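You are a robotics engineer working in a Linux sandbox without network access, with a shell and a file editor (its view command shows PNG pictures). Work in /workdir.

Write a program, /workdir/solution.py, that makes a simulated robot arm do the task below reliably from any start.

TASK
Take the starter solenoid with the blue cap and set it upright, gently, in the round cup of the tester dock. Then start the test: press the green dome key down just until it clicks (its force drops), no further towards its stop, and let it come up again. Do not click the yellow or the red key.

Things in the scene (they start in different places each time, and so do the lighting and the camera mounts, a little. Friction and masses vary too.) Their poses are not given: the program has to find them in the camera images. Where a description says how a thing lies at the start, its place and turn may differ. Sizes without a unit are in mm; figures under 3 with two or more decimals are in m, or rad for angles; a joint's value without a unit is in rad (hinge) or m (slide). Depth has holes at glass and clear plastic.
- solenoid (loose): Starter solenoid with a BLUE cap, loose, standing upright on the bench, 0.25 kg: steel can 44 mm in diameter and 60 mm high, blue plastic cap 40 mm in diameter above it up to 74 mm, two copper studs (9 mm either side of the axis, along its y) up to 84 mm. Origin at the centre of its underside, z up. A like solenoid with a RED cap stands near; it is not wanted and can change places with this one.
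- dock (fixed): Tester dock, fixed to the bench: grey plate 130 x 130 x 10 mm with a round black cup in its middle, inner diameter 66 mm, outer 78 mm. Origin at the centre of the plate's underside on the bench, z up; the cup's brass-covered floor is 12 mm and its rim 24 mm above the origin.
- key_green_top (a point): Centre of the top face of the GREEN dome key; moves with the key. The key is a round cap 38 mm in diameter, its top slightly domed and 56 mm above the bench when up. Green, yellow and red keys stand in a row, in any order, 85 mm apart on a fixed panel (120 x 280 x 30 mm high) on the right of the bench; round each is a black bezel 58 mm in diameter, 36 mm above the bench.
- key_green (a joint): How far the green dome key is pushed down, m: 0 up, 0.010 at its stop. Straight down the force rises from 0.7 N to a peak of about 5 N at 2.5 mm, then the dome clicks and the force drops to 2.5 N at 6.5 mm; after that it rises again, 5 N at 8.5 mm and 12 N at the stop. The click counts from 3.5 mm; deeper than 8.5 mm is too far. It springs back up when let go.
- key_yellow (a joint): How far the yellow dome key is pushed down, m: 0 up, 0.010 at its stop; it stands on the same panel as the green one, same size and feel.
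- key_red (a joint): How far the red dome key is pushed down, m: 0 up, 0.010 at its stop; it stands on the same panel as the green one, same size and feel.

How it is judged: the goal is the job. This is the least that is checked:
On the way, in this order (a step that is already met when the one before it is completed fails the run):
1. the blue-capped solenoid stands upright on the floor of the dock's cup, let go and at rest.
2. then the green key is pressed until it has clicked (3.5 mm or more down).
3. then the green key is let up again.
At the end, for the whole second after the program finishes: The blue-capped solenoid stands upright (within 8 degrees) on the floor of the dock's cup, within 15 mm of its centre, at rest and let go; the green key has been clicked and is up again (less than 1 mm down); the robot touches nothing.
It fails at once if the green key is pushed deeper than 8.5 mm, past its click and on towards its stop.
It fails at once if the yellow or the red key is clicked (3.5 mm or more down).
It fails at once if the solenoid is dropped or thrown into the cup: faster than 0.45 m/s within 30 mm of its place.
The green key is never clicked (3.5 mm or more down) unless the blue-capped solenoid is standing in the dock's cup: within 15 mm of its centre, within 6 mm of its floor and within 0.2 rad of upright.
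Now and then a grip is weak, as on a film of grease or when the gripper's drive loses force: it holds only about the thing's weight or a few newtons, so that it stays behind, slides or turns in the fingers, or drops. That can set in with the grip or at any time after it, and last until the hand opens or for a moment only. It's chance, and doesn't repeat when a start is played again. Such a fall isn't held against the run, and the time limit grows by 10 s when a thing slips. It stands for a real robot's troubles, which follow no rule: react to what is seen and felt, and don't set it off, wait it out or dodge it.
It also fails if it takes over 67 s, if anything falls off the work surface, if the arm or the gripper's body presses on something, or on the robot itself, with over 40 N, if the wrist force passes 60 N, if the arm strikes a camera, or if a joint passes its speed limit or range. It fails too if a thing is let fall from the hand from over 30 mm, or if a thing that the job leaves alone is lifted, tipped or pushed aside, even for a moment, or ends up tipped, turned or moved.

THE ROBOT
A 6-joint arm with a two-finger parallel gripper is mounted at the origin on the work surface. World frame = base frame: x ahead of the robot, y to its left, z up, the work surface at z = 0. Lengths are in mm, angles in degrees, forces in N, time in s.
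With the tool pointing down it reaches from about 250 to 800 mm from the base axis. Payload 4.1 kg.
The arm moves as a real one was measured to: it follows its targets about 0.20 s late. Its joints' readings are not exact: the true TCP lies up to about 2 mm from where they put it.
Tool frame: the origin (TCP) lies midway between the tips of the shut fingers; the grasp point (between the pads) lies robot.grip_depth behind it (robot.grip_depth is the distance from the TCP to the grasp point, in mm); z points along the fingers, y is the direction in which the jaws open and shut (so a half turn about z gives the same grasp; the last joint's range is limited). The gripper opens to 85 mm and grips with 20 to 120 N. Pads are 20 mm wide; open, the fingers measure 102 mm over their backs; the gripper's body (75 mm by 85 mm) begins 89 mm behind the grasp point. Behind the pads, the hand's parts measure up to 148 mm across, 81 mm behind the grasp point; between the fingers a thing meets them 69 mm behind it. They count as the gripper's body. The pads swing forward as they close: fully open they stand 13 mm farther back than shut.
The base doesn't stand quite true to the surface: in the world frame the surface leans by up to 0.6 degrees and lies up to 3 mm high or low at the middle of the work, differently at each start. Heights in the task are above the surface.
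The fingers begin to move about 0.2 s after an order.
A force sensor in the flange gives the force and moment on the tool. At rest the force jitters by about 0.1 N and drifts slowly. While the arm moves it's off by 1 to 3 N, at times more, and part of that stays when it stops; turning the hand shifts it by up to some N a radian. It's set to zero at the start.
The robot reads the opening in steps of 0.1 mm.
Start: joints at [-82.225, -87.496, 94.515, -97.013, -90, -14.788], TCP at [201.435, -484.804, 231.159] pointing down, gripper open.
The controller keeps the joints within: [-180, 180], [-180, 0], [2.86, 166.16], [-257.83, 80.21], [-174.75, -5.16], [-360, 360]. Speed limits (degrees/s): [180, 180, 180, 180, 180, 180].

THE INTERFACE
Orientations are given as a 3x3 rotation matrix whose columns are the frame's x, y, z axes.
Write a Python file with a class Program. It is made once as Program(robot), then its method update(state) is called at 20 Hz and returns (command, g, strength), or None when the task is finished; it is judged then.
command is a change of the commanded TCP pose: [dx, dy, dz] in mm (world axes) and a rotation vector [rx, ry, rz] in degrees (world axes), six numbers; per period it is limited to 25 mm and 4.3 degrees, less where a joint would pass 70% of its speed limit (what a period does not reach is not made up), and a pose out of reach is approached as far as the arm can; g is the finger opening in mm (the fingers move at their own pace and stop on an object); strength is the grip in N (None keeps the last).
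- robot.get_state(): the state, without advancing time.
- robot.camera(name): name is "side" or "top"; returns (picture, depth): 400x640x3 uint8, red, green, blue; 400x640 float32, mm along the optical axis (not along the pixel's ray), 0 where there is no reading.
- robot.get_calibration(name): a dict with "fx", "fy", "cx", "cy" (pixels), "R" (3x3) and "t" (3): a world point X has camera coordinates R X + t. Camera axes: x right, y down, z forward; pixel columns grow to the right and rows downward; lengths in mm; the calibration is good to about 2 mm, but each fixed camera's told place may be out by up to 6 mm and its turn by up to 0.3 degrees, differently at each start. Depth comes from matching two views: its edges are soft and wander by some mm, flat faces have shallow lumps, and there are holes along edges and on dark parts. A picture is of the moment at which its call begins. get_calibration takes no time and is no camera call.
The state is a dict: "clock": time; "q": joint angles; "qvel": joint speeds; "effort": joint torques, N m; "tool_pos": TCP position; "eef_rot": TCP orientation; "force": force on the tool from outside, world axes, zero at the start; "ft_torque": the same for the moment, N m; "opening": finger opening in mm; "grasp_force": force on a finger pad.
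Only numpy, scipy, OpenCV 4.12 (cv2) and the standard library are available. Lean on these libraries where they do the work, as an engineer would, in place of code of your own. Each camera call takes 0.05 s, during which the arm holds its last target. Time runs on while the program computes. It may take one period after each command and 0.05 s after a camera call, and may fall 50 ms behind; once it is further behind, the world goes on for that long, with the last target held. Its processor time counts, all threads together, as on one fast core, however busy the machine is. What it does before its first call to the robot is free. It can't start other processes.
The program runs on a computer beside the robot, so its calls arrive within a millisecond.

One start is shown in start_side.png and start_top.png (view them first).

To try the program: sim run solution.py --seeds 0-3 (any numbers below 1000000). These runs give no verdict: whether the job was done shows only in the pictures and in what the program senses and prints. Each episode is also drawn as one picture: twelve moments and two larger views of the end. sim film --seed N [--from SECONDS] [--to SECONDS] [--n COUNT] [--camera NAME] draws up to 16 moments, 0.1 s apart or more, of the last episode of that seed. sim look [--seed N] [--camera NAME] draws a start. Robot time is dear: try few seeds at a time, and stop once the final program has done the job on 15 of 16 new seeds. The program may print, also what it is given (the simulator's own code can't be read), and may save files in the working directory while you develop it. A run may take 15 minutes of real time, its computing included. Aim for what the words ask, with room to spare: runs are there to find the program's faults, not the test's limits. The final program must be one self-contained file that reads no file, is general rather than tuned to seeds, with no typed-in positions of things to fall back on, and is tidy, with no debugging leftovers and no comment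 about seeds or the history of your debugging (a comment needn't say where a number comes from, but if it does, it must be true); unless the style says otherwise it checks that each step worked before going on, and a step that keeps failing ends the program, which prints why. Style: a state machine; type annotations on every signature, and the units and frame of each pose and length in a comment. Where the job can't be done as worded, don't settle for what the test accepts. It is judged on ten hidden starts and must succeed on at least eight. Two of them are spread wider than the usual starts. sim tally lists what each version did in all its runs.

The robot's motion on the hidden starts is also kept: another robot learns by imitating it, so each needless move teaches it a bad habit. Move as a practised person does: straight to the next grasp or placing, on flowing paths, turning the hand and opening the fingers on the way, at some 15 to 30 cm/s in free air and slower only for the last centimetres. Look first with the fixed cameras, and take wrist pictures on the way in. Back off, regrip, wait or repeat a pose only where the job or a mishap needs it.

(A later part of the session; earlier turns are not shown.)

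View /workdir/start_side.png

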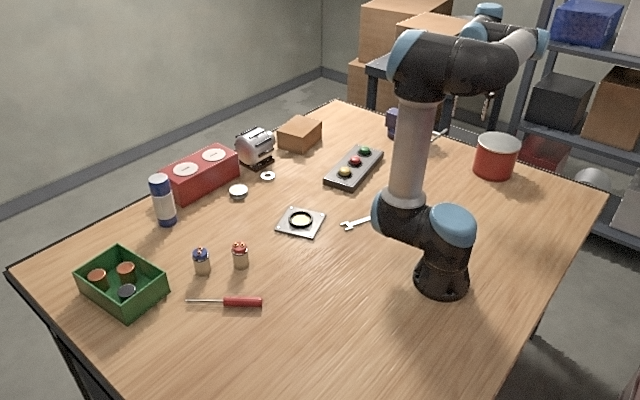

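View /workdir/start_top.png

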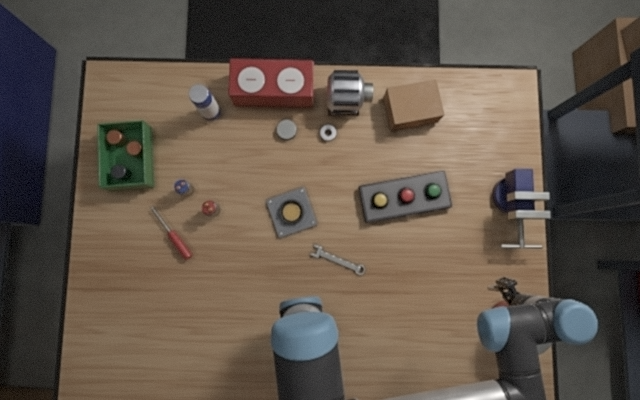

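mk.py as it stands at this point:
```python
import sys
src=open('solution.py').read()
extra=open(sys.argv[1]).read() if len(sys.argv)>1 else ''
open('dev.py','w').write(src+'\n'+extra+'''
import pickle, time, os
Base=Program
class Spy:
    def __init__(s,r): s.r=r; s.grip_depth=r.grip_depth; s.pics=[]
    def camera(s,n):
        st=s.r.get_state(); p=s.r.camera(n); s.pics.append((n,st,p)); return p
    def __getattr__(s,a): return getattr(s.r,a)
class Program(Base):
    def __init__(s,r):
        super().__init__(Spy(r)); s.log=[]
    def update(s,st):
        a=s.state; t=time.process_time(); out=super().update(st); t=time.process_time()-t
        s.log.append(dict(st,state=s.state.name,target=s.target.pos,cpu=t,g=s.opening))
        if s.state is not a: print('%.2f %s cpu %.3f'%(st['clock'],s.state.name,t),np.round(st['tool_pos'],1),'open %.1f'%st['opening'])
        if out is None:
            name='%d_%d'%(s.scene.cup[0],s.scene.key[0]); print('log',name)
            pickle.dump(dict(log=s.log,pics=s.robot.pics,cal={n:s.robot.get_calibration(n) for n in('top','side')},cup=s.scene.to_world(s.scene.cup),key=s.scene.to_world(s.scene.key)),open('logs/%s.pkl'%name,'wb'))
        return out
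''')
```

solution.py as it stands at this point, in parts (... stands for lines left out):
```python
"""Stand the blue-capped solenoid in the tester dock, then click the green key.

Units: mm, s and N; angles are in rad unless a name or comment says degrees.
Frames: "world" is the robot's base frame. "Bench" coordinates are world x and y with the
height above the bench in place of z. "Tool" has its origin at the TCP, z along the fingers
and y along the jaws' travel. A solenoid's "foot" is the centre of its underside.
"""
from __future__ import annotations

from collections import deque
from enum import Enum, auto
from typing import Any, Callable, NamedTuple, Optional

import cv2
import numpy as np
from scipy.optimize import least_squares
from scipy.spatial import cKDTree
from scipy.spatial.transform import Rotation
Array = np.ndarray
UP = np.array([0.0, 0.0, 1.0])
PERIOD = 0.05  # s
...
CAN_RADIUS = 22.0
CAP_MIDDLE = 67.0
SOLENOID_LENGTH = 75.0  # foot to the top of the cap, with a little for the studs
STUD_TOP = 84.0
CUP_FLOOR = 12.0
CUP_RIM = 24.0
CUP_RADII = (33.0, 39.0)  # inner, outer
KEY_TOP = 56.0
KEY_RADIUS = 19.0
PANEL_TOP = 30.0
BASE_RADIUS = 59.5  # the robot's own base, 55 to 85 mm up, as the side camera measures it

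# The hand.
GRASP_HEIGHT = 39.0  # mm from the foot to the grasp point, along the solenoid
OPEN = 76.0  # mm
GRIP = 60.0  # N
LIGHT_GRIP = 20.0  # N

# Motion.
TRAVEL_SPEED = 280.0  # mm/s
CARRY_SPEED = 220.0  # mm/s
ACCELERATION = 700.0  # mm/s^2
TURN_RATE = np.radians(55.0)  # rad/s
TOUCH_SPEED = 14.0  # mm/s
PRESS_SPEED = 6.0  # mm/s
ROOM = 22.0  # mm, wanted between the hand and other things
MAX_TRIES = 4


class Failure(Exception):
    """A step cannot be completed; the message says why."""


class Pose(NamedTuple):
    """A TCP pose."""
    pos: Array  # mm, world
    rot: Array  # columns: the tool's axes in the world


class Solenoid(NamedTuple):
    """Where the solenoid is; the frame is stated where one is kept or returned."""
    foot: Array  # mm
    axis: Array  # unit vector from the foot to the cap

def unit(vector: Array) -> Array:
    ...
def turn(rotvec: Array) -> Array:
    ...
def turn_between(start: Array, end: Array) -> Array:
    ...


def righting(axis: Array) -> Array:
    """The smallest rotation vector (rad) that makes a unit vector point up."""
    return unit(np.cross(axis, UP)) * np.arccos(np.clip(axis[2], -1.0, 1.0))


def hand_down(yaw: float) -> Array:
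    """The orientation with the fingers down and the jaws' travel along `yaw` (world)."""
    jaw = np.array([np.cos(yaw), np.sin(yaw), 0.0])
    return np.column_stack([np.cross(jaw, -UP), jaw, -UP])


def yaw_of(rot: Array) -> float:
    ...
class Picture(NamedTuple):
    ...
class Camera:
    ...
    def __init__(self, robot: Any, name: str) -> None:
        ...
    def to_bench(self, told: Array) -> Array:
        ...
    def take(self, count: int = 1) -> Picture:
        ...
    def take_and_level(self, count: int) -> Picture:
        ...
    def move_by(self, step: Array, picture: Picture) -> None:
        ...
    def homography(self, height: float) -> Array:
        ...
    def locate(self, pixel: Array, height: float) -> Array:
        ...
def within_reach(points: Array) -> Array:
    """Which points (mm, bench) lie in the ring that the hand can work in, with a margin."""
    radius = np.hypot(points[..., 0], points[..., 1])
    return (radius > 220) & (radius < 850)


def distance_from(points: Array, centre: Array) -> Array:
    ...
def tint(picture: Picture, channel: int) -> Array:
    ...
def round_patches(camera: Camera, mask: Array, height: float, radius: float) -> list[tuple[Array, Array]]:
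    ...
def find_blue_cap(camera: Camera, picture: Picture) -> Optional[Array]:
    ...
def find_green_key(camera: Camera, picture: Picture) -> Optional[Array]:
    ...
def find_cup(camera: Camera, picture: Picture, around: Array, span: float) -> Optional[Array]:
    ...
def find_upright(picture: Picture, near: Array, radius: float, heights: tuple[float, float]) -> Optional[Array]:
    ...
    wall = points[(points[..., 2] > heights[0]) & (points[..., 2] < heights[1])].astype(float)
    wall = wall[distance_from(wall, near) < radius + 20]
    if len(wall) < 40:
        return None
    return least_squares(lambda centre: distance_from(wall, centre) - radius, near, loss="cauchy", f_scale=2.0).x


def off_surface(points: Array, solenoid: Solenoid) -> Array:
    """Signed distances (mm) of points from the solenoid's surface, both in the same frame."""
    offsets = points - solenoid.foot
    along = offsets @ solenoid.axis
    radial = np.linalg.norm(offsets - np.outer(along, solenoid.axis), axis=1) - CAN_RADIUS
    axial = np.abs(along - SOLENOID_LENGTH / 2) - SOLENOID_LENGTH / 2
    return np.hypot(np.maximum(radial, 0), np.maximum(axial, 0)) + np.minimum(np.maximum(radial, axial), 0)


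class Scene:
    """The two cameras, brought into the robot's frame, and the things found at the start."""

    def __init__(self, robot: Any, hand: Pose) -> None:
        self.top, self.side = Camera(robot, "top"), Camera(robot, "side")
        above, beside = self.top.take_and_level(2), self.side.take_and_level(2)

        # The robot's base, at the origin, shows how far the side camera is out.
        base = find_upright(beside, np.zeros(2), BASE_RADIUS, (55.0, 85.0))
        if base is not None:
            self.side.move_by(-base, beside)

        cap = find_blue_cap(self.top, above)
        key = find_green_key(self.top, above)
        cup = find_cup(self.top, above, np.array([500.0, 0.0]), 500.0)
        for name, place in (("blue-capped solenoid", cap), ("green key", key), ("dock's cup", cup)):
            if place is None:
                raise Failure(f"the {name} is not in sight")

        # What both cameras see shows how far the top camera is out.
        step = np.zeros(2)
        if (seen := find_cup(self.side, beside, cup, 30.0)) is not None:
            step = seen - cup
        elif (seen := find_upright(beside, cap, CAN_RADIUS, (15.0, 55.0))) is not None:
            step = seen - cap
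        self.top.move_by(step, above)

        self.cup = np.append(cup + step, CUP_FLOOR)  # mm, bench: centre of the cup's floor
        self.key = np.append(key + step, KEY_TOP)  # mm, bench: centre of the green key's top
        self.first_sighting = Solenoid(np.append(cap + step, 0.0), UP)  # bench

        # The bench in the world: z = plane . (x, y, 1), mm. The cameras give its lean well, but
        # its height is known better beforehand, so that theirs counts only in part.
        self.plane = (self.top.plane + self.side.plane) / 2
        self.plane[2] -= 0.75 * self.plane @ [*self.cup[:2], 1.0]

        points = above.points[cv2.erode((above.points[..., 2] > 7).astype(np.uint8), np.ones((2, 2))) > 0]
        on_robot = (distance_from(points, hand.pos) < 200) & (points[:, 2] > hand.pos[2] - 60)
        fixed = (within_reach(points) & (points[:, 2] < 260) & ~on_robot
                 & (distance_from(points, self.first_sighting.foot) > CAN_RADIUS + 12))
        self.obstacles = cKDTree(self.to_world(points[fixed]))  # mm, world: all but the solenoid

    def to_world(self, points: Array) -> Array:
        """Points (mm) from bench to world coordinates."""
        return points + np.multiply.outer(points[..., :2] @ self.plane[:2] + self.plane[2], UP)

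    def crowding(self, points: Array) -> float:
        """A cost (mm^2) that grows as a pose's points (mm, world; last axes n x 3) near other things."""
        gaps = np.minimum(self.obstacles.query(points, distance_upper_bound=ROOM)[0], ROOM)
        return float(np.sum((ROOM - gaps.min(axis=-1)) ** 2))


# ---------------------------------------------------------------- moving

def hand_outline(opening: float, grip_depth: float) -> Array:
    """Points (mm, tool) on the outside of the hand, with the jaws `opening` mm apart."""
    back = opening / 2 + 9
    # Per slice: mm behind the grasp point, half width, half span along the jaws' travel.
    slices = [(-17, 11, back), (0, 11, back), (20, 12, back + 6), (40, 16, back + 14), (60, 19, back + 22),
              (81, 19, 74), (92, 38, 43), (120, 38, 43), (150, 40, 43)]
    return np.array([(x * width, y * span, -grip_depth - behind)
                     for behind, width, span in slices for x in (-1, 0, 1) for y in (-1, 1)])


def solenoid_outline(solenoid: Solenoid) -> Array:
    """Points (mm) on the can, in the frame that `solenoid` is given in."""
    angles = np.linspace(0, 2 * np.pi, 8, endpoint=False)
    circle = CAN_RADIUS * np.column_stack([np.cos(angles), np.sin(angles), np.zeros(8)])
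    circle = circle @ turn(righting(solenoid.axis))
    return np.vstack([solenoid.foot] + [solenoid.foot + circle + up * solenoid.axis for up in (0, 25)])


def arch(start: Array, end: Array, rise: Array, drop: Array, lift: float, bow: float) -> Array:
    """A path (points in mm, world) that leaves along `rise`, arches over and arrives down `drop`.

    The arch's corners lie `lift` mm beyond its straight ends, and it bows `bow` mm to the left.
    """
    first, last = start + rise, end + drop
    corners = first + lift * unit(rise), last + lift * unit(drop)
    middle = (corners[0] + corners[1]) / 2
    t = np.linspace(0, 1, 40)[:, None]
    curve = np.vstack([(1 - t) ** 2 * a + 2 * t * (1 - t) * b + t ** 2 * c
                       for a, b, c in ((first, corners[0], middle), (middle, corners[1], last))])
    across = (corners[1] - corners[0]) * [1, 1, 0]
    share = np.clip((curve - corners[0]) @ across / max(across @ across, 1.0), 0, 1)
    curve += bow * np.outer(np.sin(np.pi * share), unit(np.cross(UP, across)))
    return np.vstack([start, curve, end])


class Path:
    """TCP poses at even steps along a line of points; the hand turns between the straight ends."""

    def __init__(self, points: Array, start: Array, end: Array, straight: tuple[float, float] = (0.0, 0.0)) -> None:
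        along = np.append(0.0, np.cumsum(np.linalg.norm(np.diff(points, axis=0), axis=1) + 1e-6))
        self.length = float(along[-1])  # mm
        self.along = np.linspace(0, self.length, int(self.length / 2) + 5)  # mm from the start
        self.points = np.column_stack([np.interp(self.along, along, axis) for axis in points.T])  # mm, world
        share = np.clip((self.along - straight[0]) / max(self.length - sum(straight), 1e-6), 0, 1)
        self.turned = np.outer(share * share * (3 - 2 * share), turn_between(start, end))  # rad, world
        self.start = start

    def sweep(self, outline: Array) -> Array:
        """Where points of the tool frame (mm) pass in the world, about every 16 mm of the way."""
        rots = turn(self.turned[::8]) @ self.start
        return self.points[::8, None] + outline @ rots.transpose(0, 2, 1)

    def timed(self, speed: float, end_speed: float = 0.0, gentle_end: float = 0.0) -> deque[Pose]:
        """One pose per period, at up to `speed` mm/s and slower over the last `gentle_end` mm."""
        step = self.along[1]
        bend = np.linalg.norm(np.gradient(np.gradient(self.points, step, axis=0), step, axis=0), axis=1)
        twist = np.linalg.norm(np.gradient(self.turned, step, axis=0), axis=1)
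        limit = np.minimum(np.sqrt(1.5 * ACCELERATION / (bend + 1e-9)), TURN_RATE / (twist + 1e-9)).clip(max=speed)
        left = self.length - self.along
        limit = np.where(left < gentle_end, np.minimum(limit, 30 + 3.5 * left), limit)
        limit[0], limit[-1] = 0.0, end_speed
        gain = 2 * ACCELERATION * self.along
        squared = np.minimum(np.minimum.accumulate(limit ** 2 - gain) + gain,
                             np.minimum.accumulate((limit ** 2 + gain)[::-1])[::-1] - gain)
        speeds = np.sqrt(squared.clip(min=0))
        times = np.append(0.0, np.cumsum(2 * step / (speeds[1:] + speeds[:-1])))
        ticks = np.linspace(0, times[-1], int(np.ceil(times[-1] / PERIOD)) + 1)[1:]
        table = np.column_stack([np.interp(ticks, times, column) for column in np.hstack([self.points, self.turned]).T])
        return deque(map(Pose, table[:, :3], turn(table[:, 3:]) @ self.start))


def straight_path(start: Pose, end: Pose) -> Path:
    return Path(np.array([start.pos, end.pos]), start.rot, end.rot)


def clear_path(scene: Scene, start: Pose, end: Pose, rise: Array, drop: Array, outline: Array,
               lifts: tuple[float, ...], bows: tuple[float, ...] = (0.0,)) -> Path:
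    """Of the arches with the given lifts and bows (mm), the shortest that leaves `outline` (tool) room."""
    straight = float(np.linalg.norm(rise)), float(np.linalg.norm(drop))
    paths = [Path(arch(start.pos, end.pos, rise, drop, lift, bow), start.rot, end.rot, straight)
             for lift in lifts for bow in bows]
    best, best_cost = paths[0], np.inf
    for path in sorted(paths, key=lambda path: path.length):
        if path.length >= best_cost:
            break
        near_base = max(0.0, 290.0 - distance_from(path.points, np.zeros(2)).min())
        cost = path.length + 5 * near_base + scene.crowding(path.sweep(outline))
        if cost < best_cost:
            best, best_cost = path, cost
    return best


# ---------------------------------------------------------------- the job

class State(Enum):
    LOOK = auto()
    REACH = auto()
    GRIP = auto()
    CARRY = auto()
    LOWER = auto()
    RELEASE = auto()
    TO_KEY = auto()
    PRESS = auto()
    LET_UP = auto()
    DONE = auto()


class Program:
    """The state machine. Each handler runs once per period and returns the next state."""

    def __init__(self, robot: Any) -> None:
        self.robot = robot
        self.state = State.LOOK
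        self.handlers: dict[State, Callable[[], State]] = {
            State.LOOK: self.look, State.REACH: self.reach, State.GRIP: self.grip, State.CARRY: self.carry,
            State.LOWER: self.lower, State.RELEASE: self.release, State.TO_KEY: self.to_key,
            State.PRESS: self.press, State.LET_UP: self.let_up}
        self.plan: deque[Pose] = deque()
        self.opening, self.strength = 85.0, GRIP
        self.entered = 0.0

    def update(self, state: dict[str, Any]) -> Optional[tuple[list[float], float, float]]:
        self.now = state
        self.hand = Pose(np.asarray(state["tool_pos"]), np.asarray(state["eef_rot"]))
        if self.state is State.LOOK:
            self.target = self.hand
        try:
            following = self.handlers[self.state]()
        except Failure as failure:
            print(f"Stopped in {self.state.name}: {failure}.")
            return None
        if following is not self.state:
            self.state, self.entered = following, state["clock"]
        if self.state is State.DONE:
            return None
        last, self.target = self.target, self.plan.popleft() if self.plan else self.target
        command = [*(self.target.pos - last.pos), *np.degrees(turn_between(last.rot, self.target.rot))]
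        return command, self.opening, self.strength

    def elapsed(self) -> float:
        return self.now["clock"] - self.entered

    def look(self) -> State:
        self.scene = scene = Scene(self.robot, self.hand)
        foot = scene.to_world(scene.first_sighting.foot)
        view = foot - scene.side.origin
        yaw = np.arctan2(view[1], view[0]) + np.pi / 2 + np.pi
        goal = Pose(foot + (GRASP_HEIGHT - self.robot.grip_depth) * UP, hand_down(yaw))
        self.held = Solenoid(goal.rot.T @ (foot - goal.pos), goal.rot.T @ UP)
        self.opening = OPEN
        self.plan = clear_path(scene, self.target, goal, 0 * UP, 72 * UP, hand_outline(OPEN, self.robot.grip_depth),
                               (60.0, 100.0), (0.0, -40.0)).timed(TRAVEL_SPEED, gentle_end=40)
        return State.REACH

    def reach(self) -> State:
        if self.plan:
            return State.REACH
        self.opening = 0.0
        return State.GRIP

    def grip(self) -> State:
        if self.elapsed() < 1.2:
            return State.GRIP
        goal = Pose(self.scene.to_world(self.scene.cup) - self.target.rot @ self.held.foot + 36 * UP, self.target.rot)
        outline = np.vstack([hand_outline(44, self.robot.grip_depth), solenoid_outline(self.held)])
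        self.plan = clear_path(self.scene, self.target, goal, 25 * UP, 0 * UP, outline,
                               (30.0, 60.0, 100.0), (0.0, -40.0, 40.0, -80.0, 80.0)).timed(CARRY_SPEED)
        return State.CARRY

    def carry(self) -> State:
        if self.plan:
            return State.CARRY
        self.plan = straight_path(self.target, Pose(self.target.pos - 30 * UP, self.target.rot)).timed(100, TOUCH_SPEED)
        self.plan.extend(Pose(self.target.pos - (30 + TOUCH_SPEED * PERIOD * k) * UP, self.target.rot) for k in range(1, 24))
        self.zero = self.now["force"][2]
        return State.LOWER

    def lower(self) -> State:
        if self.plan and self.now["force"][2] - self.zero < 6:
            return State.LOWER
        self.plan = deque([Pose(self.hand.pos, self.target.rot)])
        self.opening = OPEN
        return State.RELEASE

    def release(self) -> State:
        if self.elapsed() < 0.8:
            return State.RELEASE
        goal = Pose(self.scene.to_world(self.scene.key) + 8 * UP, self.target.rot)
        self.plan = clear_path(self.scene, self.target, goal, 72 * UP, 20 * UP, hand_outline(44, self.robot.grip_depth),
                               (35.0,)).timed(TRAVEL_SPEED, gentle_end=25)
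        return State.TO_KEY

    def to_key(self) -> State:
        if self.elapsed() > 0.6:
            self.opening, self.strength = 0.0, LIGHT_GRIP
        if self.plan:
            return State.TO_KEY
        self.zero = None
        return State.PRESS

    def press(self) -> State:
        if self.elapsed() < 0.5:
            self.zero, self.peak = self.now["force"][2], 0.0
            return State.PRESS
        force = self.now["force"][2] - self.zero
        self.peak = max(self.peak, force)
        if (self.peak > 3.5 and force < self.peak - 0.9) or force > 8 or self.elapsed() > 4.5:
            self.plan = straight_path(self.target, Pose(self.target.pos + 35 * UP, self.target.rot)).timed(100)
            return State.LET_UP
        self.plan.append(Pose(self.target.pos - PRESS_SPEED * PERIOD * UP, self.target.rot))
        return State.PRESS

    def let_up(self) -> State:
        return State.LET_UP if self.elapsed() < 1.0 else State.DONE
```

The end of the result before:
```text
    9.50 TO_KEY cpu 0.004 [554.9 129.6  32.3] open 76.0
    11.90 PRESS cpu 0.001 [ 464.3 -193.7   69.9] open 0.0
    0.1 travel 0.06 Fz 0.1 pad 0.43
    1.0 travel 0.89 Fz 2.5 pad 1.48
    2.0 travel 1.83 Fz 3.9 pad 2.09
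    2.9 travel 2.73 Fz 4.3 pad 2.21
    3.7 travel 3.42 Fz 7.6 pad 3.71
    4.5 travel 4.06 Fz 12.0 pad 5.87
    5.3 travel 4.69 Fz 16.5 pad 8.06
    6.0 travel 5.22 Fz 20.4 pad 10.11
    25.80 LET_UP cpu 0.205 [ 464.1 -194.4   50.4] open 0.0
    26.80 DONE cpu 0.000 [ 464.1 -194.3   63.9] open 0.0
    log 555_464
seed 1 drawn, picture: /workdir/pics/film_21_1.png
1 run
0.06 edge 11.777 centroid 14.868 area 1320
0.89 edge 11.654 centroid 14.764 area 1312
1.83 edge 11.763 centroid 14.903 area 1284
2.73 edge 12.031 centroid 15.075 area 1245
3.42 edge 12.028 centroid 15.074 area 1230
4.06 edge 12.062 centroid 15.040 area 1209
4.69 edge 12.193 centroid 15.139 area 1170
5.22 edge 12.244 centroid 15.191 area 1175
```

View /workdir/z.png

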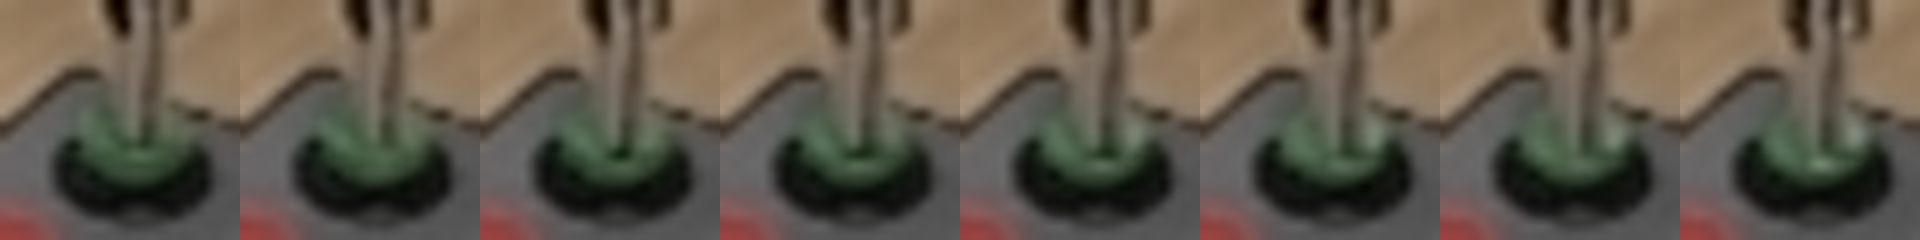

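```bash
cd /workdir; python3 - <<'E'
s=open('solution.py').read()
head=s[:s.index('def off_surface')]
head=head.replace('''and y along the jaws' travel. A solenoid's "foot" is the centre of its underside.
''','''and y along the jaws' travel. A solenoid's "foot" is the centre of its underside.

The keys' force does not drop as specified: past its peak it dips by about 1 % and from 3 mm on
rises steeply. The press therefore also ends on travel, counted from the first touch.
''')
a=head.index('# The hand.'); b=head.index('class Failure')
head=head[:a]+'''# The hand.
GRASP_HEIGHT = 39.0  # mm from the foot to the grasp point, along the solenoid
WRIST_DISTANCE = 308.0  # mm from the TCP back to the wrist's centre
OPEN = 76.0  # mm
SQUEEZE = 30.0  # mm, ordered when gripping: less than the cap, more than the studs
GRIP = 35.0  # N

# Motion.
TRAVEL_SPEED = 280.0  # mm/s
CARRY_SPEED = 220.0  # mm/s
TOUCH_SPEED = 12.0  # mm/s
ACCELERATION = 700.0  # mm/s^2
TURN_RATE = np.radians(55.0)  # rad/s
LONGEST_STEP = 24.0  # mm per period
ROOM = 22.0  # mm, wanted between the hand and other things
OVER_STUDS = 72.0  # mm up from the grasp to where the fingertips clear the solenoid
BUMP = 12.0  # N, a change of the wrist force that means that something is in the way
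MAX_MISHAPS = 6

# The press: mm of the TCP's travel from the first touch. The click counts from 3.5 to 8.5.
CLICK_TRAVEL = 4.4
PRESS_AIM = 5.3  # as commanded; the arm gives a little under the key's force
PRESS_LIMIT = 6.5  # as commanded


'''+head[b:]
head=head.replace('''def hand_down(''','''def tilt_of(solenoid: Solenoid) -> float:
    """The angle from upright, degrees, of a solenoid in world or bench coordinates."""
    return float(np.degrees(np.linalg.norm(righting(solenoid.axis))))


def in_tool(solenoid: Solenoid, hand: Pose) -> Solenoid:
    """A solenoid from the world frame to the tool frame of `hand`."""
    return Solenoid((solenoid.foot - hand.pos) @ hand.rot, solenoid.axis @ hand.rot)


def in_world(solenoid: Solenoid, hand: Pose) -> Solenoid:
    """A solenoid from the tool frame of `hand` to the world frame."""
    return Solenoid(hand.pos + hand.rot @ solenoid.foot, hand.rot @ solenoid.axis)


def hand_down(''')
tail='''def off_surface(points: Array, solenoid: Solenoid) -> Array:
    """Signed distances (mm) of points from the solenoid's surface, both in the same frame."""
    offsets = points - solenoid.foot
    along = offsets @ solenoid.axis
    radial = np.linalg.norm(offsets - np.outer(along, solenoid.axis), axis=1) - CAN_RADIUS
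    axial = np.abs(along - SOLENOID_LENGTH / 2) - SOLENOID_LENGTH / 2
    return np.hypot(np.maximum(radial, 0), np.maximum(axial, 0)) + np.minimum(np.maximum(radial, axial), 0)


def fit_solenoid(points: Array, model: Callable[[Array], Solenoid], start: Array) -> tuple[Solenoid, float]:
    """The `model` that best fits points (mm, its frame), and its misfit from 0 (on all) to 1 (on none)."""
    points = points[::1 + len(points) // 400].astype(float)
    fit = least_squares(lambda values: off_surface(points, model(values)), start,
                        loss="cauchy", f_scale=2.5, ftol=1e-3, max_nfev=20)
    errors = off_surface(points, model(fit.x))
    return model(fit.x), float(np.mean(errors ** 2 / (errors ** 2 + 25.0)))


def posed(values: Array) -> Solenoid:
    """A solenoid from its centre (x, y, z in mm), its tilt and the tilt's heading (degrees)."""
    tilt, heading = np.radians(values[3:])
    axis = np.array([np.sin(tilt) * np.cos(heading), np.sin(tilt) * np.sin(heading), np.cos(tilt)])
    return Solenoid(values[:3] - SOLENOID_LENGTH / 2 * axis, axis)


def standing(values: Array) -> Solenoid:
    """An upright solenoid from its centre (x, y, z in mm)."""
    return Solenoid(values - SOLENOID_LENGTH / 2 * UP, UP)


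class Scene:
    """The two cameras, brought into the robot's frame, and the things that they show."""

    def __init__(self, robot: Any, hand: Pose) -> None:
        self.top, self.side = Camera(robot, "top"), Camera(robot, "side")
        above, beside = self.top.take_and_level(2), self.side.take_and_level(2)

        # The robot's base, at the origin, shows how far the side camera is out.
        base = find_upright(beside, np.zeros(2), BASE_RADIUS, (55.0, 85.0))
        if base is not None:
            self.side.move_by(-base, beside)

        cap = find_blue_cap(self.top, above)
        key = find_green_key(self.top, above)
        cup = find_cup(self.top, above, np.zeros(2), REACH[1])
        for name, place in (("blue-capped solenoid", cap), ("green key", key), ("dock's cup", cup)):
            if place is None:
                raise Failure(f"the {name} is not in sight")

        # What both cameras see shows how far the top camera is out.
        step = np.zeros(2)
        if (seen := find_cup(self.side, beside, cup, 30.0)) is not None:
            step = seen - cup
        elif (seen := find_upright(beside, cap, CAN_RADIUS, (15.0, 55.0))) is not None:
            step = seen - cap
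        self.top.move_by(step, above)

        # The bench in the world: z = plane . (x, y, 1), mm. The cameras give its lean well, but
        # its height is known better beforehand, so theirs counts only in part.
        self.plane = (self.top.plane + self.side.plane) / 2
        self.plane[2] -= 0.75 * self.plane @ [*cup, 1.0]

        self.cup = self.to_world(np.append(cup + step, CUP_FLOOR))  # mm, world: centre of the cup's floor
        self.key = self.to_world(np.append(key + step, KEY_TOP))  # mm, world: centre of the green key's top
        self.first_sighting = Solenoid(self.to_world(np.append(cap + step, 0.0)), UP)  # world

        # Per camera and pixel, the height (mm, bench) of the scene without the solenoid and the robot.
        self.background: dict[Camera, Array] = {}
        for camera, (_, points) in ((self.top, above), (self.side, beside)):
            heights = points[..., 2]
            movable = ((distance_from(points, self.first_sighting.foot) < CAN_RADIUS + 12) | (heights > 260)
                       | ((distance_from(points, hand.pos) < 200) & (heights > hand.pos[2] - 60)))
            self.background[camera] = np.where(movable | np.isnan(heights), 0, heights).astype(np.float32)
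        raised = cv2.erode((self.background[self.top] > 7).astype(np.uint8), np.ones((2, 2))) > 0
        self.obstacles = cKDTree(self.to_world(above.points[raised & within_reach(above.points)]))  # mm, world

    def to_world(self, points: Array) -> Array:
        """Points (mm) from bench to world coordinates."""
        return points + np.multiply.outer(points[..., :2] @ self.plane[:2] + self.plane[2], UP)

    def crowding(self, points: Array) -> float:
        """A cost that grows as poses, each given by n x 3 points (mm, world), come near other things."""
        gaps = np.minimum(self.obstacles.query(points, distance_upper_bound=ROOM)[0], ROOM)
        return float(np.sum((ROOM - gaps.min(axis=-1)) ** 2))

    def new_points(self, camera: Camera, ceiling: float) -> tuple[Array, Array]:
        """Points (mm, world) up to `ceiling` mm high that stand out from the background, and their colours."""
        colour, points = camera.take()
        new = (points[..., 2] > self.background[camera] + 8) & (points[..., 2] > 8) & (points[..., 2] < ceiling)
        new = cv2.morphologyEx(new.astype(np.uint8), cv2.MORPH_OPEN, np.ones((2, 2))) > 0
        points, colour = points[new], colour[new]
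        keep = within_reach(points)
        return self.to_world(points[keep]), colour[keep]

    def see_held(self, hand: Pose, expected: Solenoid) -> Optional[Solenoid]:
        """The solenoid between the fingers (tool, as is `expected`), if the side camera shows it."""
        points = (self.new_points(self.side, hand.pos[2] + 90)[0] - hand.pos) @ hand.rot
        points = points[(np.abs(points[:, 1]) < 15) & (np.abs(points[:, 0]) < 55)
                        & (points[:, 2] > -76) & (points[:, 2] < 80)]
        if len(points) < 60:
            return None

        def between_pads(values: Array) -> Solenoid:
            """From the centre's x and z (mm, tool) and a turn about the jaws' travel (degrees)."""
            return posed(np.array([values[0], 0.0, *values[1:], 0.0]))

        centre = expected.foot + SOLENOID_LENGTH / 2 * expected.axis
        tilt = np.degrees(np.arctan2(expected.axis[0], expected.axis[2]))
        fits = [fit_solenoid(points, between_pads, np.array([centre[0], centre[2] + slide, tilt])) for slide in (0, 25)]
        seen, misfit = min(fits, key=lambda fit: fit[1])
        return seen if misfit < 0.35 else None

    def see_loose(self, cameras: tuple[Camera, ...], near: Optional[Array] = None) -> Optional[Solenoid]:
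        """The solenoid (world), however it lies, sought everywhere or only `near` a point (mm, world).

        The hand must be above it or well away.
        """
        points, colours = map(np.vstack, zip(*(self.new_points(camera, CUP_RIM + STUD_TOP) for camera in cameras)))
        if near is not None:
            keep = distance_from(points, near) < 60
            points, colours = points[keep], colours[keep]
        if len(points) < 60:
            return None
        tree = cKDTree(points)
        middle = points[np.argmax(tree.query_ball_point(points, 35.0, return_length=True))]
        members = tree.query_ball_point(points[tree.query_ball_point(middle, 60.0)].mean(axis=0), 60.0)
        points, colours = points[members], colours[members]
        if len(points) < 60:
            return None

        centre = points.mean(axis=0) - 10 * unit(cameras[0].origin - middle)
        upright, upright_misfit = fit_solenoid(points, standing, centre)
        if upright_misfit < UPRIGHT_MISFIT and np.percentile(points[:, 2], 90) > upright.foot[2] + 62:
            return upright
        fits = [fit_solenoid(points, posed, np.array([*centre, tilt, heading]))
                for tilt, heading in ((90, 0), (90, 45), (90, 90), (90, 135), (40, 0), (40, 120), (40, 240))]
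        seen, misfit = min(fits, key=lambda fit: fit[1])
        if misfit > 0.35:
            return None
        along = (points - seen.foot) @ seen.axis
        blue = np.log((colours[:, 2] + 5) / (colours[:, :2].max(axis=1) + 5))
        if np.mean(along[blue >= np.percentile(blue, 88)]) < SOLENOID_LENGTH / 2:
            return Solenoid(seen.foot + SOLENOID_LENGTH * seen.axis, -seen.axis)
        return seen

    def seated(self, solenoid: Solenoid) -> bool:
        """Whether a solenoid (world) stands on the cup's floor."""
        return bool(distance_from(solenoid.foot, self.cup) < 14 and abs(solenoid.foot[2] - self.cup[2]) < 6
                    and tilt_of(solenoid) < 10)


'''
mov=s[s.index('# ---------------------------------------------------------------- moving'):s.index('# ---------------------------------------------------------------- the job')]
head=head.replace("OPEN = 76.0","REACH = (220.0, 850.0)  # mm from the base's axis: the ring that the hand can work in, with a margin\nOPEN = 76.0")
head=head.replace('''lie in the ring that the hand can work in, with a margin.''','lie where the hand can work.').replace("(radius > 220) & (radius < 850)","(radius > REACH[0]) & (radius < REACH[1])")
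head=head.replace("MAX_MISHAPS = 6\n","MAX_MISHAPS = 6\nUPRIGHT_MISFIT = 0.25\n")
a=mov.index('def arch('); b=mov.index('    middle = (corners')
mov=mov[:a]+'''def arch(start: Array, end: Array, rise: float, drop: float, lift: float, bow: float) -> Array:
    """A path (points in mm, world) that goes `rise` mm straight up, arches over and comes `drop` mm down.

    The arch's corners lie `lift` mm above its straight ends, and it bows `bow` mm to the left.
    """
    first, last = start + rise * UP, end + drop * UP
    corners = first + (lift if rise > 0 else 0) * UP, last + lift * UP
'''+mov[b:]
mov=mov.replace("np.minimum(limit, 30 + 3.5 * left)","np.minimum(limit, TOUCH_SPEED + 3.5 * left)")
mov=mov[:mov.index('def clear_path')]+'''def creep(start: Pose, distance: float) -> list[Pose]:
    """One pose (world) per period, `distance` mm straight down at touching speed."""
    step = TOUCH_SPEED * PERIOD
    return [Pose(start.pos - down * UP, start.rot) for down in np.arange(step, distance, step)]


def clear_path(scene: Scene, start: Pose, end: Pose, rise: float, drop: float, lift: float, outline: Array) -> Path:
    """The shortest arch (see `arch`; mm, world), at least `lift` high, that leaves `outline` (tool) room."""
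    lift = min(lift, 0.3 * float(distance_from(start.pos, end.pos)) + 2)
    paths = [Path(arch(start.pos, end.pos, rise, drop, lift + extra, bow), start.rot, end.rot, (rise, drop))
             for extra in (0, 25, 55, 100) for bow in (0, -35, 35, -70, 70)]
    best, best_cost = paths[0], np.inf
    for path in sorted(paths, key=lambda path: path.length):
        if path.length >= best_cost:
            break
        near_base = max(0.0, 290.0 - distance_from(path.points, np.zeros(2)).min())
        cost = path.length + 5 * near_base + scene.crowding(path.sweep(outline))
        if cost < best_cost:
            best, best_cost = path, cost
    return best


def best_pose(scene: Scene, poses: list[Pose], present: Array, outline: Array) -> Pose:
    """Of some poses (world), one that leaves `outline` (tool) room, is easy to reach from the
    `present` orientation, and lets the side camera see between the fingers."""
    def cost(pose: Pose) -> float:
        wrist = float(distance_from(pose.pos - WRIST_DISTANCE * pose.rot[:, 2], np.zeros(2)))
        view = unit((pose.pos - scene.side.origin) * [1, 1, 0])
        points = pose.pos + outline @ pose.rot.T
        return (scene.crowding(np.stack([points, points + 15 * UP, points + 30 * UP]))
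                + 3 * max(0.0, 350 - wrist, wrist - 740) + 120 * float(view @ pose.rot[:, 1]) ** 2
                + 0.4 * float(np.degrees(np.linalg.norm(turn_between(present, pose.rot)))))
    return min(poses, key=cost)


def grasps(scene: Scene, solenoid: Solenoid, grip_depth: float) -> list[Pose]:
    """Poses (world) to grip a solenoid (world) from; for a fallen one the hand leans towards its cap,
    so that it leans about as far the other way once the solenoid is upright."""
    tilt = tilt_of(solenoid)
    if tilt < 10:
        rots = [hand_down(yaw) for yaw in np.radians(np.arange(0, 360, 10))]
    else:
        hinge = unit(np.cross(UP, solenoid.axis))
        rots = [turn(hinge * np.radians(share * tilt)) @ hand_down(np.arctan2(hinge[1], hinge[0]) + flip)
                for share in (0.5, 0.4, 0.6, 0.3) for flip in (0, np.pi)]
    point = solenoid.foot + GRASP_HEIGHT * solenoid.axis
    point[2] = max(point[2], scene.to_world(point * [1, 1, 0])[2] + CAN_RADIUS + 4)
    return [Pose(point + grip_depth * rot[:, 2], rot) for rot in rots]


def placings(held: Solenoid, present: Array, spot: Array) -> list[Pose]:
    """Poses (world) that stand the `held` solenoid (tool) on `spot` (mm, world), the least turned first."""
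    upright = turn(righting(present @ held.axis)) @ present
    rots = [turn(UP * yaw) @ upright for yaw in np.radians(sorted(range(-180, 180, 10), key=abs))]
    return [Pose(spot - rot @ held.foot, rot) for rot in rots]


'''
job='''# ---------------------------------------------------------------- the job

class State(Enum):
    LOOK = auto()
    REACH = auto()
    GRIP = auto()
    CARRY = auto()
    RELEASE = auto()
    TO_KEY = auto()
    PRESS = auto()
    LET_UP = auto()
    DONE = auto()
    # Only after a mishap:
    REGRIP = auto()
    REASSESS = auto()
    SEARCH = auto()


class Program:
    """The state machine. Each state's handler runs once per period and returns the next state."""

    def __init__(self, robot: Any) -> None:
        self.robot = robot
        self.handlers: dict[State, Callable[[], State]] = {
            State.LOOK: self.look, State.REACH: self.reach, State.GRIP: self.grip, State.CARRY: self.carry,
            State.RELEASE: self.release, State.TO_KEY: self.to_key, State.PRESS: self.press,
            State.LET_UP: self.let_up, State.REGRIP: self.regrip, State.REASSESS: self.reassess,
            State.SEARCH: self.search}
        self.state = State.LOOK
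        self.entered = 0.0  # s, when the state began
        self.mishaps = 0
        self.scene: Scene

        self.readings: deque[dict[str, Any]] = deque(maxlen=8)  # the robot's latest states
        self.hand: Pose  # world, as measured
        self.target: Pose  # world, as commanded
        self.plan: deque[Pose] = deque()  # world, the coming targets
        self.opening = OPEN  # mm, as commanded

        self.solenoid: Solenoid  # world, where it is to be gripped
        self.held: Solenoid  # tool
        self.firm_opening = 0.0  # mm, of the present grip
        self.firm_force = 0.0  # N on a pad, of the present grip
        self.spot = np.zeros(3)  # mm, world: where the foot is being set down
        self.lifted_from = np.zeros(3)  # mm, world: the TCP at the start of the carry
        self.glances: list[Callable[[], bool]] = []  # when to look at the held solenoid, in order
        self.stepped_aside = False
        self.last_seen: Optional[Solenoid] = None  # world, a fallen solenoid that may still be rolling

        self.key_up: Optional[float] = None  # mm, world z of the TCP at the first touch of the key
        self.key_peak = 0.0  # N
        self.key_followed = 0.0  # mm, world z of the TCP when the rising key was last felt

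    def update(self, state: dict[str, Any]) -> Optional[tuple[list[float], float, float]]:
        """One period: the change of pose (mm and degrees, world), the opening (mm) and the grip (N)."""
        self.readings.append(state)
        self.hand = Pose(np.asarray(state["tool_pos"]), np.asarray(state["eef_rot"]))
        if self.state is State.LOOK:
            self.target = self.hand
        try:
            following = self.handlers[self.state]()
        except Failure as failure:
            print(f"Stopped in {self.state.name}: {failure}.")
            return None
        if following is State.DONE:
            print("Done: the solenoid stands in the cup; the green key was pressed and is up again.")
            return None
        if following is not self.state:
            self.state, self.entered = following, state["clock"]

        goal = self.plan.popleft() if self.plan else self.target
        step = goal.pos - self.target.pos
        step = unit(step) * min(float(np.linalg.norm(step)), LONGEST_STEP)
        command = [*step, *np.degrees(turn_between(self.target.rot, goal.rot))]
        self.target = Pose(self.target.pos + step, goal.rot)
        return command, self.opening, GRIP

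    # ---- what is felt

    def reading(self, name: str) -> Any:
        return self.readings[-1][name]

    def elapsed(self) -> float:
        """Seconds in the present state."""
        return self.reading("clock") - self.entered

    def force_change(self) -> Array:
        """The wrist force (N, world) less its recent level, which leaves out the sensor's slow errors."""
        return self.reading("force") - np.median([reading["force"] for reading in self.readings], axis=0)

    def holding(self) -> bool:
        return SQUEEZE + 3 < self.reading("opening") < 2 * CAN_RADIUS + 5

    def key_force(self) -> float:
        """The force (N) on the shut fingertips; the pads read it more finely than the wrist."""
        return 2 * self.reading("grasp_force")

    def look_in_hand(self) -> Optional[Solenoid]:
        """The held solenoid (tool), if it is seen to have moved in the fingers."""
        seen = self.scene.see_held(self.hand, self.held)
        if seen is None:
            return None
        moved = seen.foot - self.held.foot + SOLENOID_LENGTH / 2 * (seen.axis - self.held.axis)
        turned = np.degrees(np.arccos(np.clip(seen.axis @ self.held.axis, -1, 1)))
        if turned > 15:
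            return seen
        return Solenoid(self.held.foot + moved, self.held.axis) if np.linalg.norm(moved) > 8 else None

    # ---- starting a step

    def stop(self) -> None:
        """Give up the plan and go no further across or down."""
        here = np.append(self.hand.pos[:2], max(self.hand.pos[2], self.target.pos[2]))
        self.plan = deque([Pose(here, self.target.rot)])

    def note_mishap(self, what: str) -> None:
        self.mishaps += 1
        if self.mishaps > MAX_MISHAPS:
            raise Failure(f"too many mishaps, the last being that {what}")
        print(f"At {self.reading('clock'):.1f} s {what}.")

    def start_reach(self, solenoid: Solenoid) -> State:
        """Go to grip a solenoid (world)."""
        outline = hand_outline(OPEN, self.robot.grip_depth)
        goal = best_pose(self.scene, grasps(self.scene, solenoid, self.robot.grip_depth), self.target.rot, outline)
        path = clear_path(self.scene, self.target, goal, 0.0, OVER_STUDS, 60.0, outline)
        self.plan = path.timed(TRAVEL_SPEED, end_speed=TOUCH_SPEED, gentle_end=40.0)
        self.solenoid, self.opening = solenoid, OPEN
        return State.REACH

    def start_carry(self, rise: float) -> State:
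        """Go `rise` mm up and take the held solenoid to the cup, feeling for its floor at the end."""
        self.spot, self.lifted_from = self.scene.cup, self.hand.pos
        poses = placings(self.held, self.target.rot, self.spot + 5 * UP)
        goal = best_pose(self.scene, poses, self.target.rot, hand_outline(OPEN, self.robot.grip_depth))
        outline = np.vstack([hand_outline(2 * CAN_RADIUS, self.robot.grip_depth), solenoid_outline(self.held)])
        path = clear_path(self.scene, self.target, goal, rise, 20.0, 20.0, outline)
        self.plan = path.timed(CARRY_SPEED, end_speed=TOUCH_SPEED, gentle_end=30.0)
        self.plan.extend(creep(goal, 12.0))
        self.glances = [lambda: self.hand.pos[2] > self.lifted_from[2] + min(12.0, rise / 2),
                        lambda: np.linalg.norm(self.target.pos - goal.pos) < 24]
        return State.CARRY

    def start_set_down(self, spot: Array) -> State:
        """Stand the held solenoid on `spot` (mm, world), which lies about straight below it."""
        self.spot, self.glances = spot, []
        goal = placings(self.held, self.target.rot, spot)[0]
        above = min(8.0, self.target.pos[2] - goal.pos[2])
        goal = Pose(goal.pos + above * UP, goal.rot)
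        self.plan = straight_path(self.target, goal).timed(80.0, end_speed=TOUCH_SPEED, gentle_end=20.0)
        self.plan.extend(creep(goal, above + 8.0))
        return State.CARRY

    def start_release(self) -> State:
        self.stop()
        self.opening = OPEN
        return State.RELEASE

    def start_to_key(self, rise: float) -> State:
        """Go `rise` mm up and over to just above the green key."""
        goal = Pose(self.scene.key + 9 * UP, hand_down(yaw_of(self.target.rot)))
        path = clear_path(self.scene, self.target, goal, rise, 15.0, 35.0, hand_outline(0.0, self.robot.grip_depth))
        self.plan = path.timed(TRAVEL_SPEED, end_speed=TOUCH_SPEED, gentle_end=20.0)
        return State.TO_KEY

    def start_search(self) -> State:
        """Open the hand and raise it out of the cameras' way."""
        height = max(self.target.pos[2], self.scene.cup[2] + STUD_TOP + 30)
        clear = Pose(np.append(self.target.pos[:2], height), self.target.rot)
        self.plan = straight_path(self.target, clear).timed(150.0)
        self.plan.extend([clear] * 6)
        self.opening, self.stepped_aside, self.last_seen = OPEN, False, None
        return State.SEARCH

    # ---- the states

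    def look(self) -> State:
        self.scene = Scene(self.robot, self.hand)
        return self.start_reach(self.scene.first_sighting)

    def reach(self) -> State:
        if np.linalg.norm(self.force_change()) > BUMP:
            self.note_mishap("the hand met something on its way to the solenoid")
            self.target_back()
            return self.start_search()
        if self.plan:
            return State.REACH
        self.opening = SQUEEZE
        return State.GRIP

    def grip(self) -> State:
        openings = [reading["opening"] for reading in self.readings][-3:]
        if self.elapsed() < 1.5 and (np.ptp(openings) > 0.3 or self.elapsed() < 0.4):
            return State.GRIP
        if not self.holding():
            self.note_mishap("the fingers missed the solenoid")
            return self.start_search()
        if self.reading("grasp_force") < GRIP / 2:
            self.note_mishap("the grip was weak")
            self.opening = OPEN
            return State.REGRIP
        self.held = in_tool(self.solenoid, self.target)
        self.firm_opening, self.firm_force = self.reading("opening"), self.reading("grasp_force")
        return self.start_carry(36.0)

    def regrip(self) -> State:
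        if self.reading("opening") < 2 * CAN_RADIUS + 6:
            if self.elapsed() > 2:
                raise Failure("the fingers do not open")
            return State.REGRIP
        self.opening = SQUEEZE
        return State.GRIP

    def carry(self) -> State:
        height = in_world(self.held, self.hand).foot - self.spot  # mm, world: the foot from its spot
        change = self.force_change()
        coming_down = np.linalg.norm(height) < 20 and self.target.pos[2] <= self.hand.pos[2] + 0.5
        touched = coming_down and change[2] > 4
        if not self.plan or (touched and (height[2] < 6 or self.spot is not self.scene.cup)):
            return self.start_release()

        trouble = None
        lifted = np.linalg.norm(self.hand.pos - self.lifted_from) > 10
        if touched or (lifted and np.linalg.norm(change) > BUMP):
            trouble = "the solenoid met something on its way"
        elif abs(self.reading("opening") - self.firm_opening) > 2.5 or self.reading("grasp_force") < self.firm_force / 3:
            trouble = "the grip gave way"
        elif self.glances and self.glances[0]():
            self.glances.pop(0)
            if self.look_in_hand() is not None:
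                trouble = "the solenoid moved in the fingers"
        if trouble is None:
            return State.CARRY
        self.note_mishap(trouble)
        self.stop()
        return State.REASSESS

    def reassess(self) -> State:
        """At rest after a mishap: put the solenoid down where that is safe, else take it on to the cup."""
        if self.elapsed() < 0.4:
            return State.REASSESS
        if not self.holding():
            return self.start_search()
        self.held = self.look_in_hand() or self.held
        self.firm_opening, self.firm_force = self.reading("opening"), self.reading("grasp_force")
        foot = in_world(self.held, self.hand).foot
        if distance_from(foot, self.scene.cup) < 6 and foot[2] < self.scene.cup[2] + 6:
            return self.start_set_down(self.scene.cup)
        below = self.scene.to_world(foot * [1, 1, 0])
        column = below + np.outer(np.arange(10, 100, 15), UP)
        if self.scene.obstacles.query(column)[0].min() > CAN_RADIUS + 6:
            return self.start_set_down(below)
        return self.start_carry(max(2.0, self.scene.cup[2] + 25 - foot[2]))

    def release(self) -> State:
        if self.reading("opening") < 2 * CAN_RADIUS + 12:
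            if self.elapsed() > 2:
                raise Failure("the fingers do not open")
            return State.RELEASE
        return self.start_to_key(OVER_STUDS) if self.spot is self.scene.cup else self.start_search()

    def search(self) -> State:
        if self.plan:
            return State.SEARCH
        cameras = (self.scene.top, self.scene.side) if self.stepped_aside else (self.scene.side,)
        seen = self.scene.see_loose(cameras)
        if seen is not None and self.scene.seated(seen):
            return self.start_to_key(10.0)
        if seen is not None and tilt_of(seen) < 10:
            return self.start_reach(seen)
        if not self.stepped_aside:
            # A fallen solenoid needs the top camera too, so the arm swings out of its view.
            swing = turn(-UP * 220.0 / float(distance_from(self.target.pos, np.zeros(2))))
            aside = Pose(swing @ self.target.pos * [1, 1, 0] + 190 * UP, hand_down(yaw_of(self.target.rot)))
            outline = hand_outline(OPEN, self.robot.grip_depth)
            self.plan = clear_path(self.scene, self.target, aside, 5.0, 0.0, 10.0, outline).timed(TRAVEL_SPEED)
            self.plan.extend([aside] * 4)
            self.stepped_aside = True
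        elif seen is not None and self.last_seen is not None and np.linalg.norm(seen.foot - self.last_seen.foot) < 5:
            return self.start_reach(seen)
        elif self.elapsed() > 15:
            raise Failure("the solenoid is lost" if seen is None else "the solenoid does not come to rest")
        else:
            self.last_seen = seen
            self.plan.extend([self.target] * 8)
        return State.SEARCH

    def to_key(self) -> State:
        if distance_from(self.hand.pos, self.scene.cup) > 25 or self.hand.pos[2] > self.scene.cup[2] + STUD_TOP:
            self.opening = 0.0
        if self.plan or (self.reading("opening") > 5 and self.elapsed() < 8):
            return State.TO_KEY
        if self.reading("opening") > 5:
            raise Failure("the fingers do not shut")
        for cameras in ((self.scene.side,), (self.scene.top, self.scene.side)):
            seen = self.scene.see_loose(cameras, near=self.scene.cup)
            if seen is not None and self.scene.seated(seen):
                return self.press()
        self.note_mishap("the solenoid was not standing in the cup")
        return self.start_search()

    def press(self) -> State:
        force, height = self.key_force(), self.hand.pos[2]
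        if self.key_up is None and force > 0.2:
            # Over its first millimetre the key's force rises from 0.7 N by about 2.6 N.
            self.key_up = height + float(np.clip((force - 0.7) / 2.6, 0, 1))

        if self.key_up is None:
            if height < self.scene.key[2] - 10 or self.force_change()[2] > 4:
                return self.give_up_press("the fingertips did not find the green key")
            lowest = height - 4.0  # mm, world: the target stays this near, for the key may be anywhere now
        else:
            travel = self.key_up - height
            self.key_peak = max(self.key_peak, force)
            if travel > CLICK_TRAVEL or (travel > 3.8 and force < 0.8 * self.key_peak):
                self.key_followed = height
                self.withdraw()
                return State.LET_UP
            if force > 35 or self.elapsed() > 5:
                return self.give_up_press(f"the green key stuck {travel:.1f} mm down")
            stalled = abs(height - self.readings[-2]["tool_pos"][2]) < 0.04
            lowest = self.key_up - (PRESS_LIMIT if stalled else PRESS_AIM)
        down = float(np.clip(self.target.pos[2] - lowest, 0, TOUCH_SPEED * PERIOD))
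        self.plan.append(Pose(self.target.pos - down * UP, self.target.rot))
        return State.PRESS

    def withdraw(self) -> None:
        """Leave the key: slowly while it comes up, then clear of it."""
        eased = Pose(self.target.pos + 7 * UP, self.target.rot)
        self.plan = deque(Pose(self.target.pos + up * UP, self.target.rot) for up in np.linspace(1, 7, 7))
        self.plan.extend(straight_path(eased, Pose(eased.pos + 25 * UP, eased.rot)).timed(120.0))
        self.plan.extend([self.plan[-1]] * 4)

    def give_up_press(self, reason: str) -> State:
        self.press_failure = reason
        self.withdraw()
        return State.LET_UP

    def let_up(self) -> State:
        if self.key_force() > 0.2:
            self.key_followed = self.hand.pos[2]
        if self.plan:
            return State.LET_UP
        if self.press_failure is not None:
            raise Failure(self.press_failure)
        if self.key_up - self.key_followed > 2.5:
            raise Failure("the green key did not follow the fingers up")
        return State.DONE
'''
job=job.replace("            self.target_back()\n            return self.start_search()","            self.stop()\n            return State.REASSESS")
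job=job.replace("was last felt\n","was last felt\n        self.press_failure: Optional[str] = None\n")
open('solution.py','w').write(head+tail+mov+job)
m=open('mk.py').read().replace("s.scene.to_world(s.scene.cup)","s.scene.cup").replace("s.scene.to_world(s.scene.key)","s.scene.key")
open('mk.py','w').write(m)
E
cat > off2.py <<'E'
import solution as S, pickle, glob, numpy as np, time, sys
np.set_printoptions(precision=1,suppress=True,linewidth=200)
of=S.fit_solenoid
mis=[]
def f(*a):
    r=of(*a); mis.append((len(a[0]),round(r[1],2))); return r
S.fit_solenoid=f
class R:
    grip_depth=18.8
    def __init__(s,L): s.L=L; s.q=[p[2] for p in L['pics'][:4]]
    def get_calibration(s,n): return s.L['cal'][n]
    def camera(s,n): return s.q.pop(0)
for fn in sys.argv[1:]:
    L=pickle.load(open(fn,'rb')); r=R(L); st=L['log'][0]
    t=time.process_time(); sc=S.Scene(r,S.Pose(st['tool_pos'],st['eef_rot'])); print(fn,round(time.process_time()-t,2))
    r.q=[L['pics'][2][2]]; x=sc.see_loose((sc.side,))
    r.q=[L['pics'][2][2]]; x=sc.background[sc.side].copy(); 
    for cams,ii in(((sc.side,),(2,)),((sc.top,),(0,)),((sc.top,sc.side),(0,2))):
        mis.clear(); r.q=[L['pics'][i][2] for i in ii]; x=sc.see_loose(cams); print('  start',ii,x and (x.foot-sc.first_sighting.foot,x.axis),mis[:3])
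    for n,st,p in L['pics'][4:]:
        mis.clear(); r.q=[p]; t=time.process_time()
        if st['opening']<5:
            x=sc.see_loose((getattr(sc,n),),sc.cup); print('  cup',n,x and (x.foot-sc.cup,x.axis),mis[:3],round(time.process_time()-t,3))
        elif n=='side':
            x=sc.see_held(S.Pose(st['tool_pos'],st['eef_rot']),S.Solenoid(np.array([0,0,20.2]),-S.UP)); print('  held',x and (x.foot+37.5*x.axis-[0,0,20.2-37.5],np.degrees(np.arcsin(x.axis[:1]))),mis,round(time.process_time()-t,3))
E
python3 off2.py logs/560_437.pkl logs/536_416.pkl
```

```text
logs/560_437.pkl 0.25
  start (2,) (array([ 2.1, -2.6, -0.4]), array([0., 0., 1.])) [(390, 0.14)]
  start (0,) (array([1.1, 1. , 1.1]), array([0., 0., 1.])) [(279, 0.19)]
  start (0, 2) (array([ 2.1, -1.6,  0.5]), array([0., 0., 1.])) [(669, 0.19)]
  held (array([ 4.,  0., -0.]), array([0.2])) [(288, 0.12), (288, 0.12)] 0.022
  held (array([7.5, 0. , 4.8]), array([-1.4])) [(189, 0.23), (189, 0.23)] 0.019
  cup side (array([ 4.8, -0.2, -3.6]), array([0., 0., 1.])) [(246, 0.18)] 0.016
  cup top (array([ 1. ,  4.3, -0.8]), array([0., 0., 1.])) [(268, 0.25)] 0.015
logs/536_416.pkl 0.18
  start (2,) (array([ 4. , -0.7,  0.9]), array([0., 0., 1.])) [(353, 0.2)]
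  start (0,) (array([0.7, 1.9, 1.1]), array([0., 0., 1.])) [(231, 0.22)]
  start (0, 2) (array([ 3.6, -0. ,  1. ]), array([0., 0., 1.])) [(586, 0.22)]
  held (array([3.7, 0. , 1. ]), array([-3.4])) [(264, 0.15), (264, 0.15)] 0.027
  held (array([4.6, 0. , 0.6]), array([8.9])) [(280, 0.25), (280, 0.25)] 0.023
  cup side (array([ 2.7, -1.9,  3.4]), array([0., 0., 1.])) [(326, 0.24)] 0.016
  cup top (array([ 0.1,  3.9, -1.1]), array([0., 0., 1.])) [(210, 0.25)] 0.015
```

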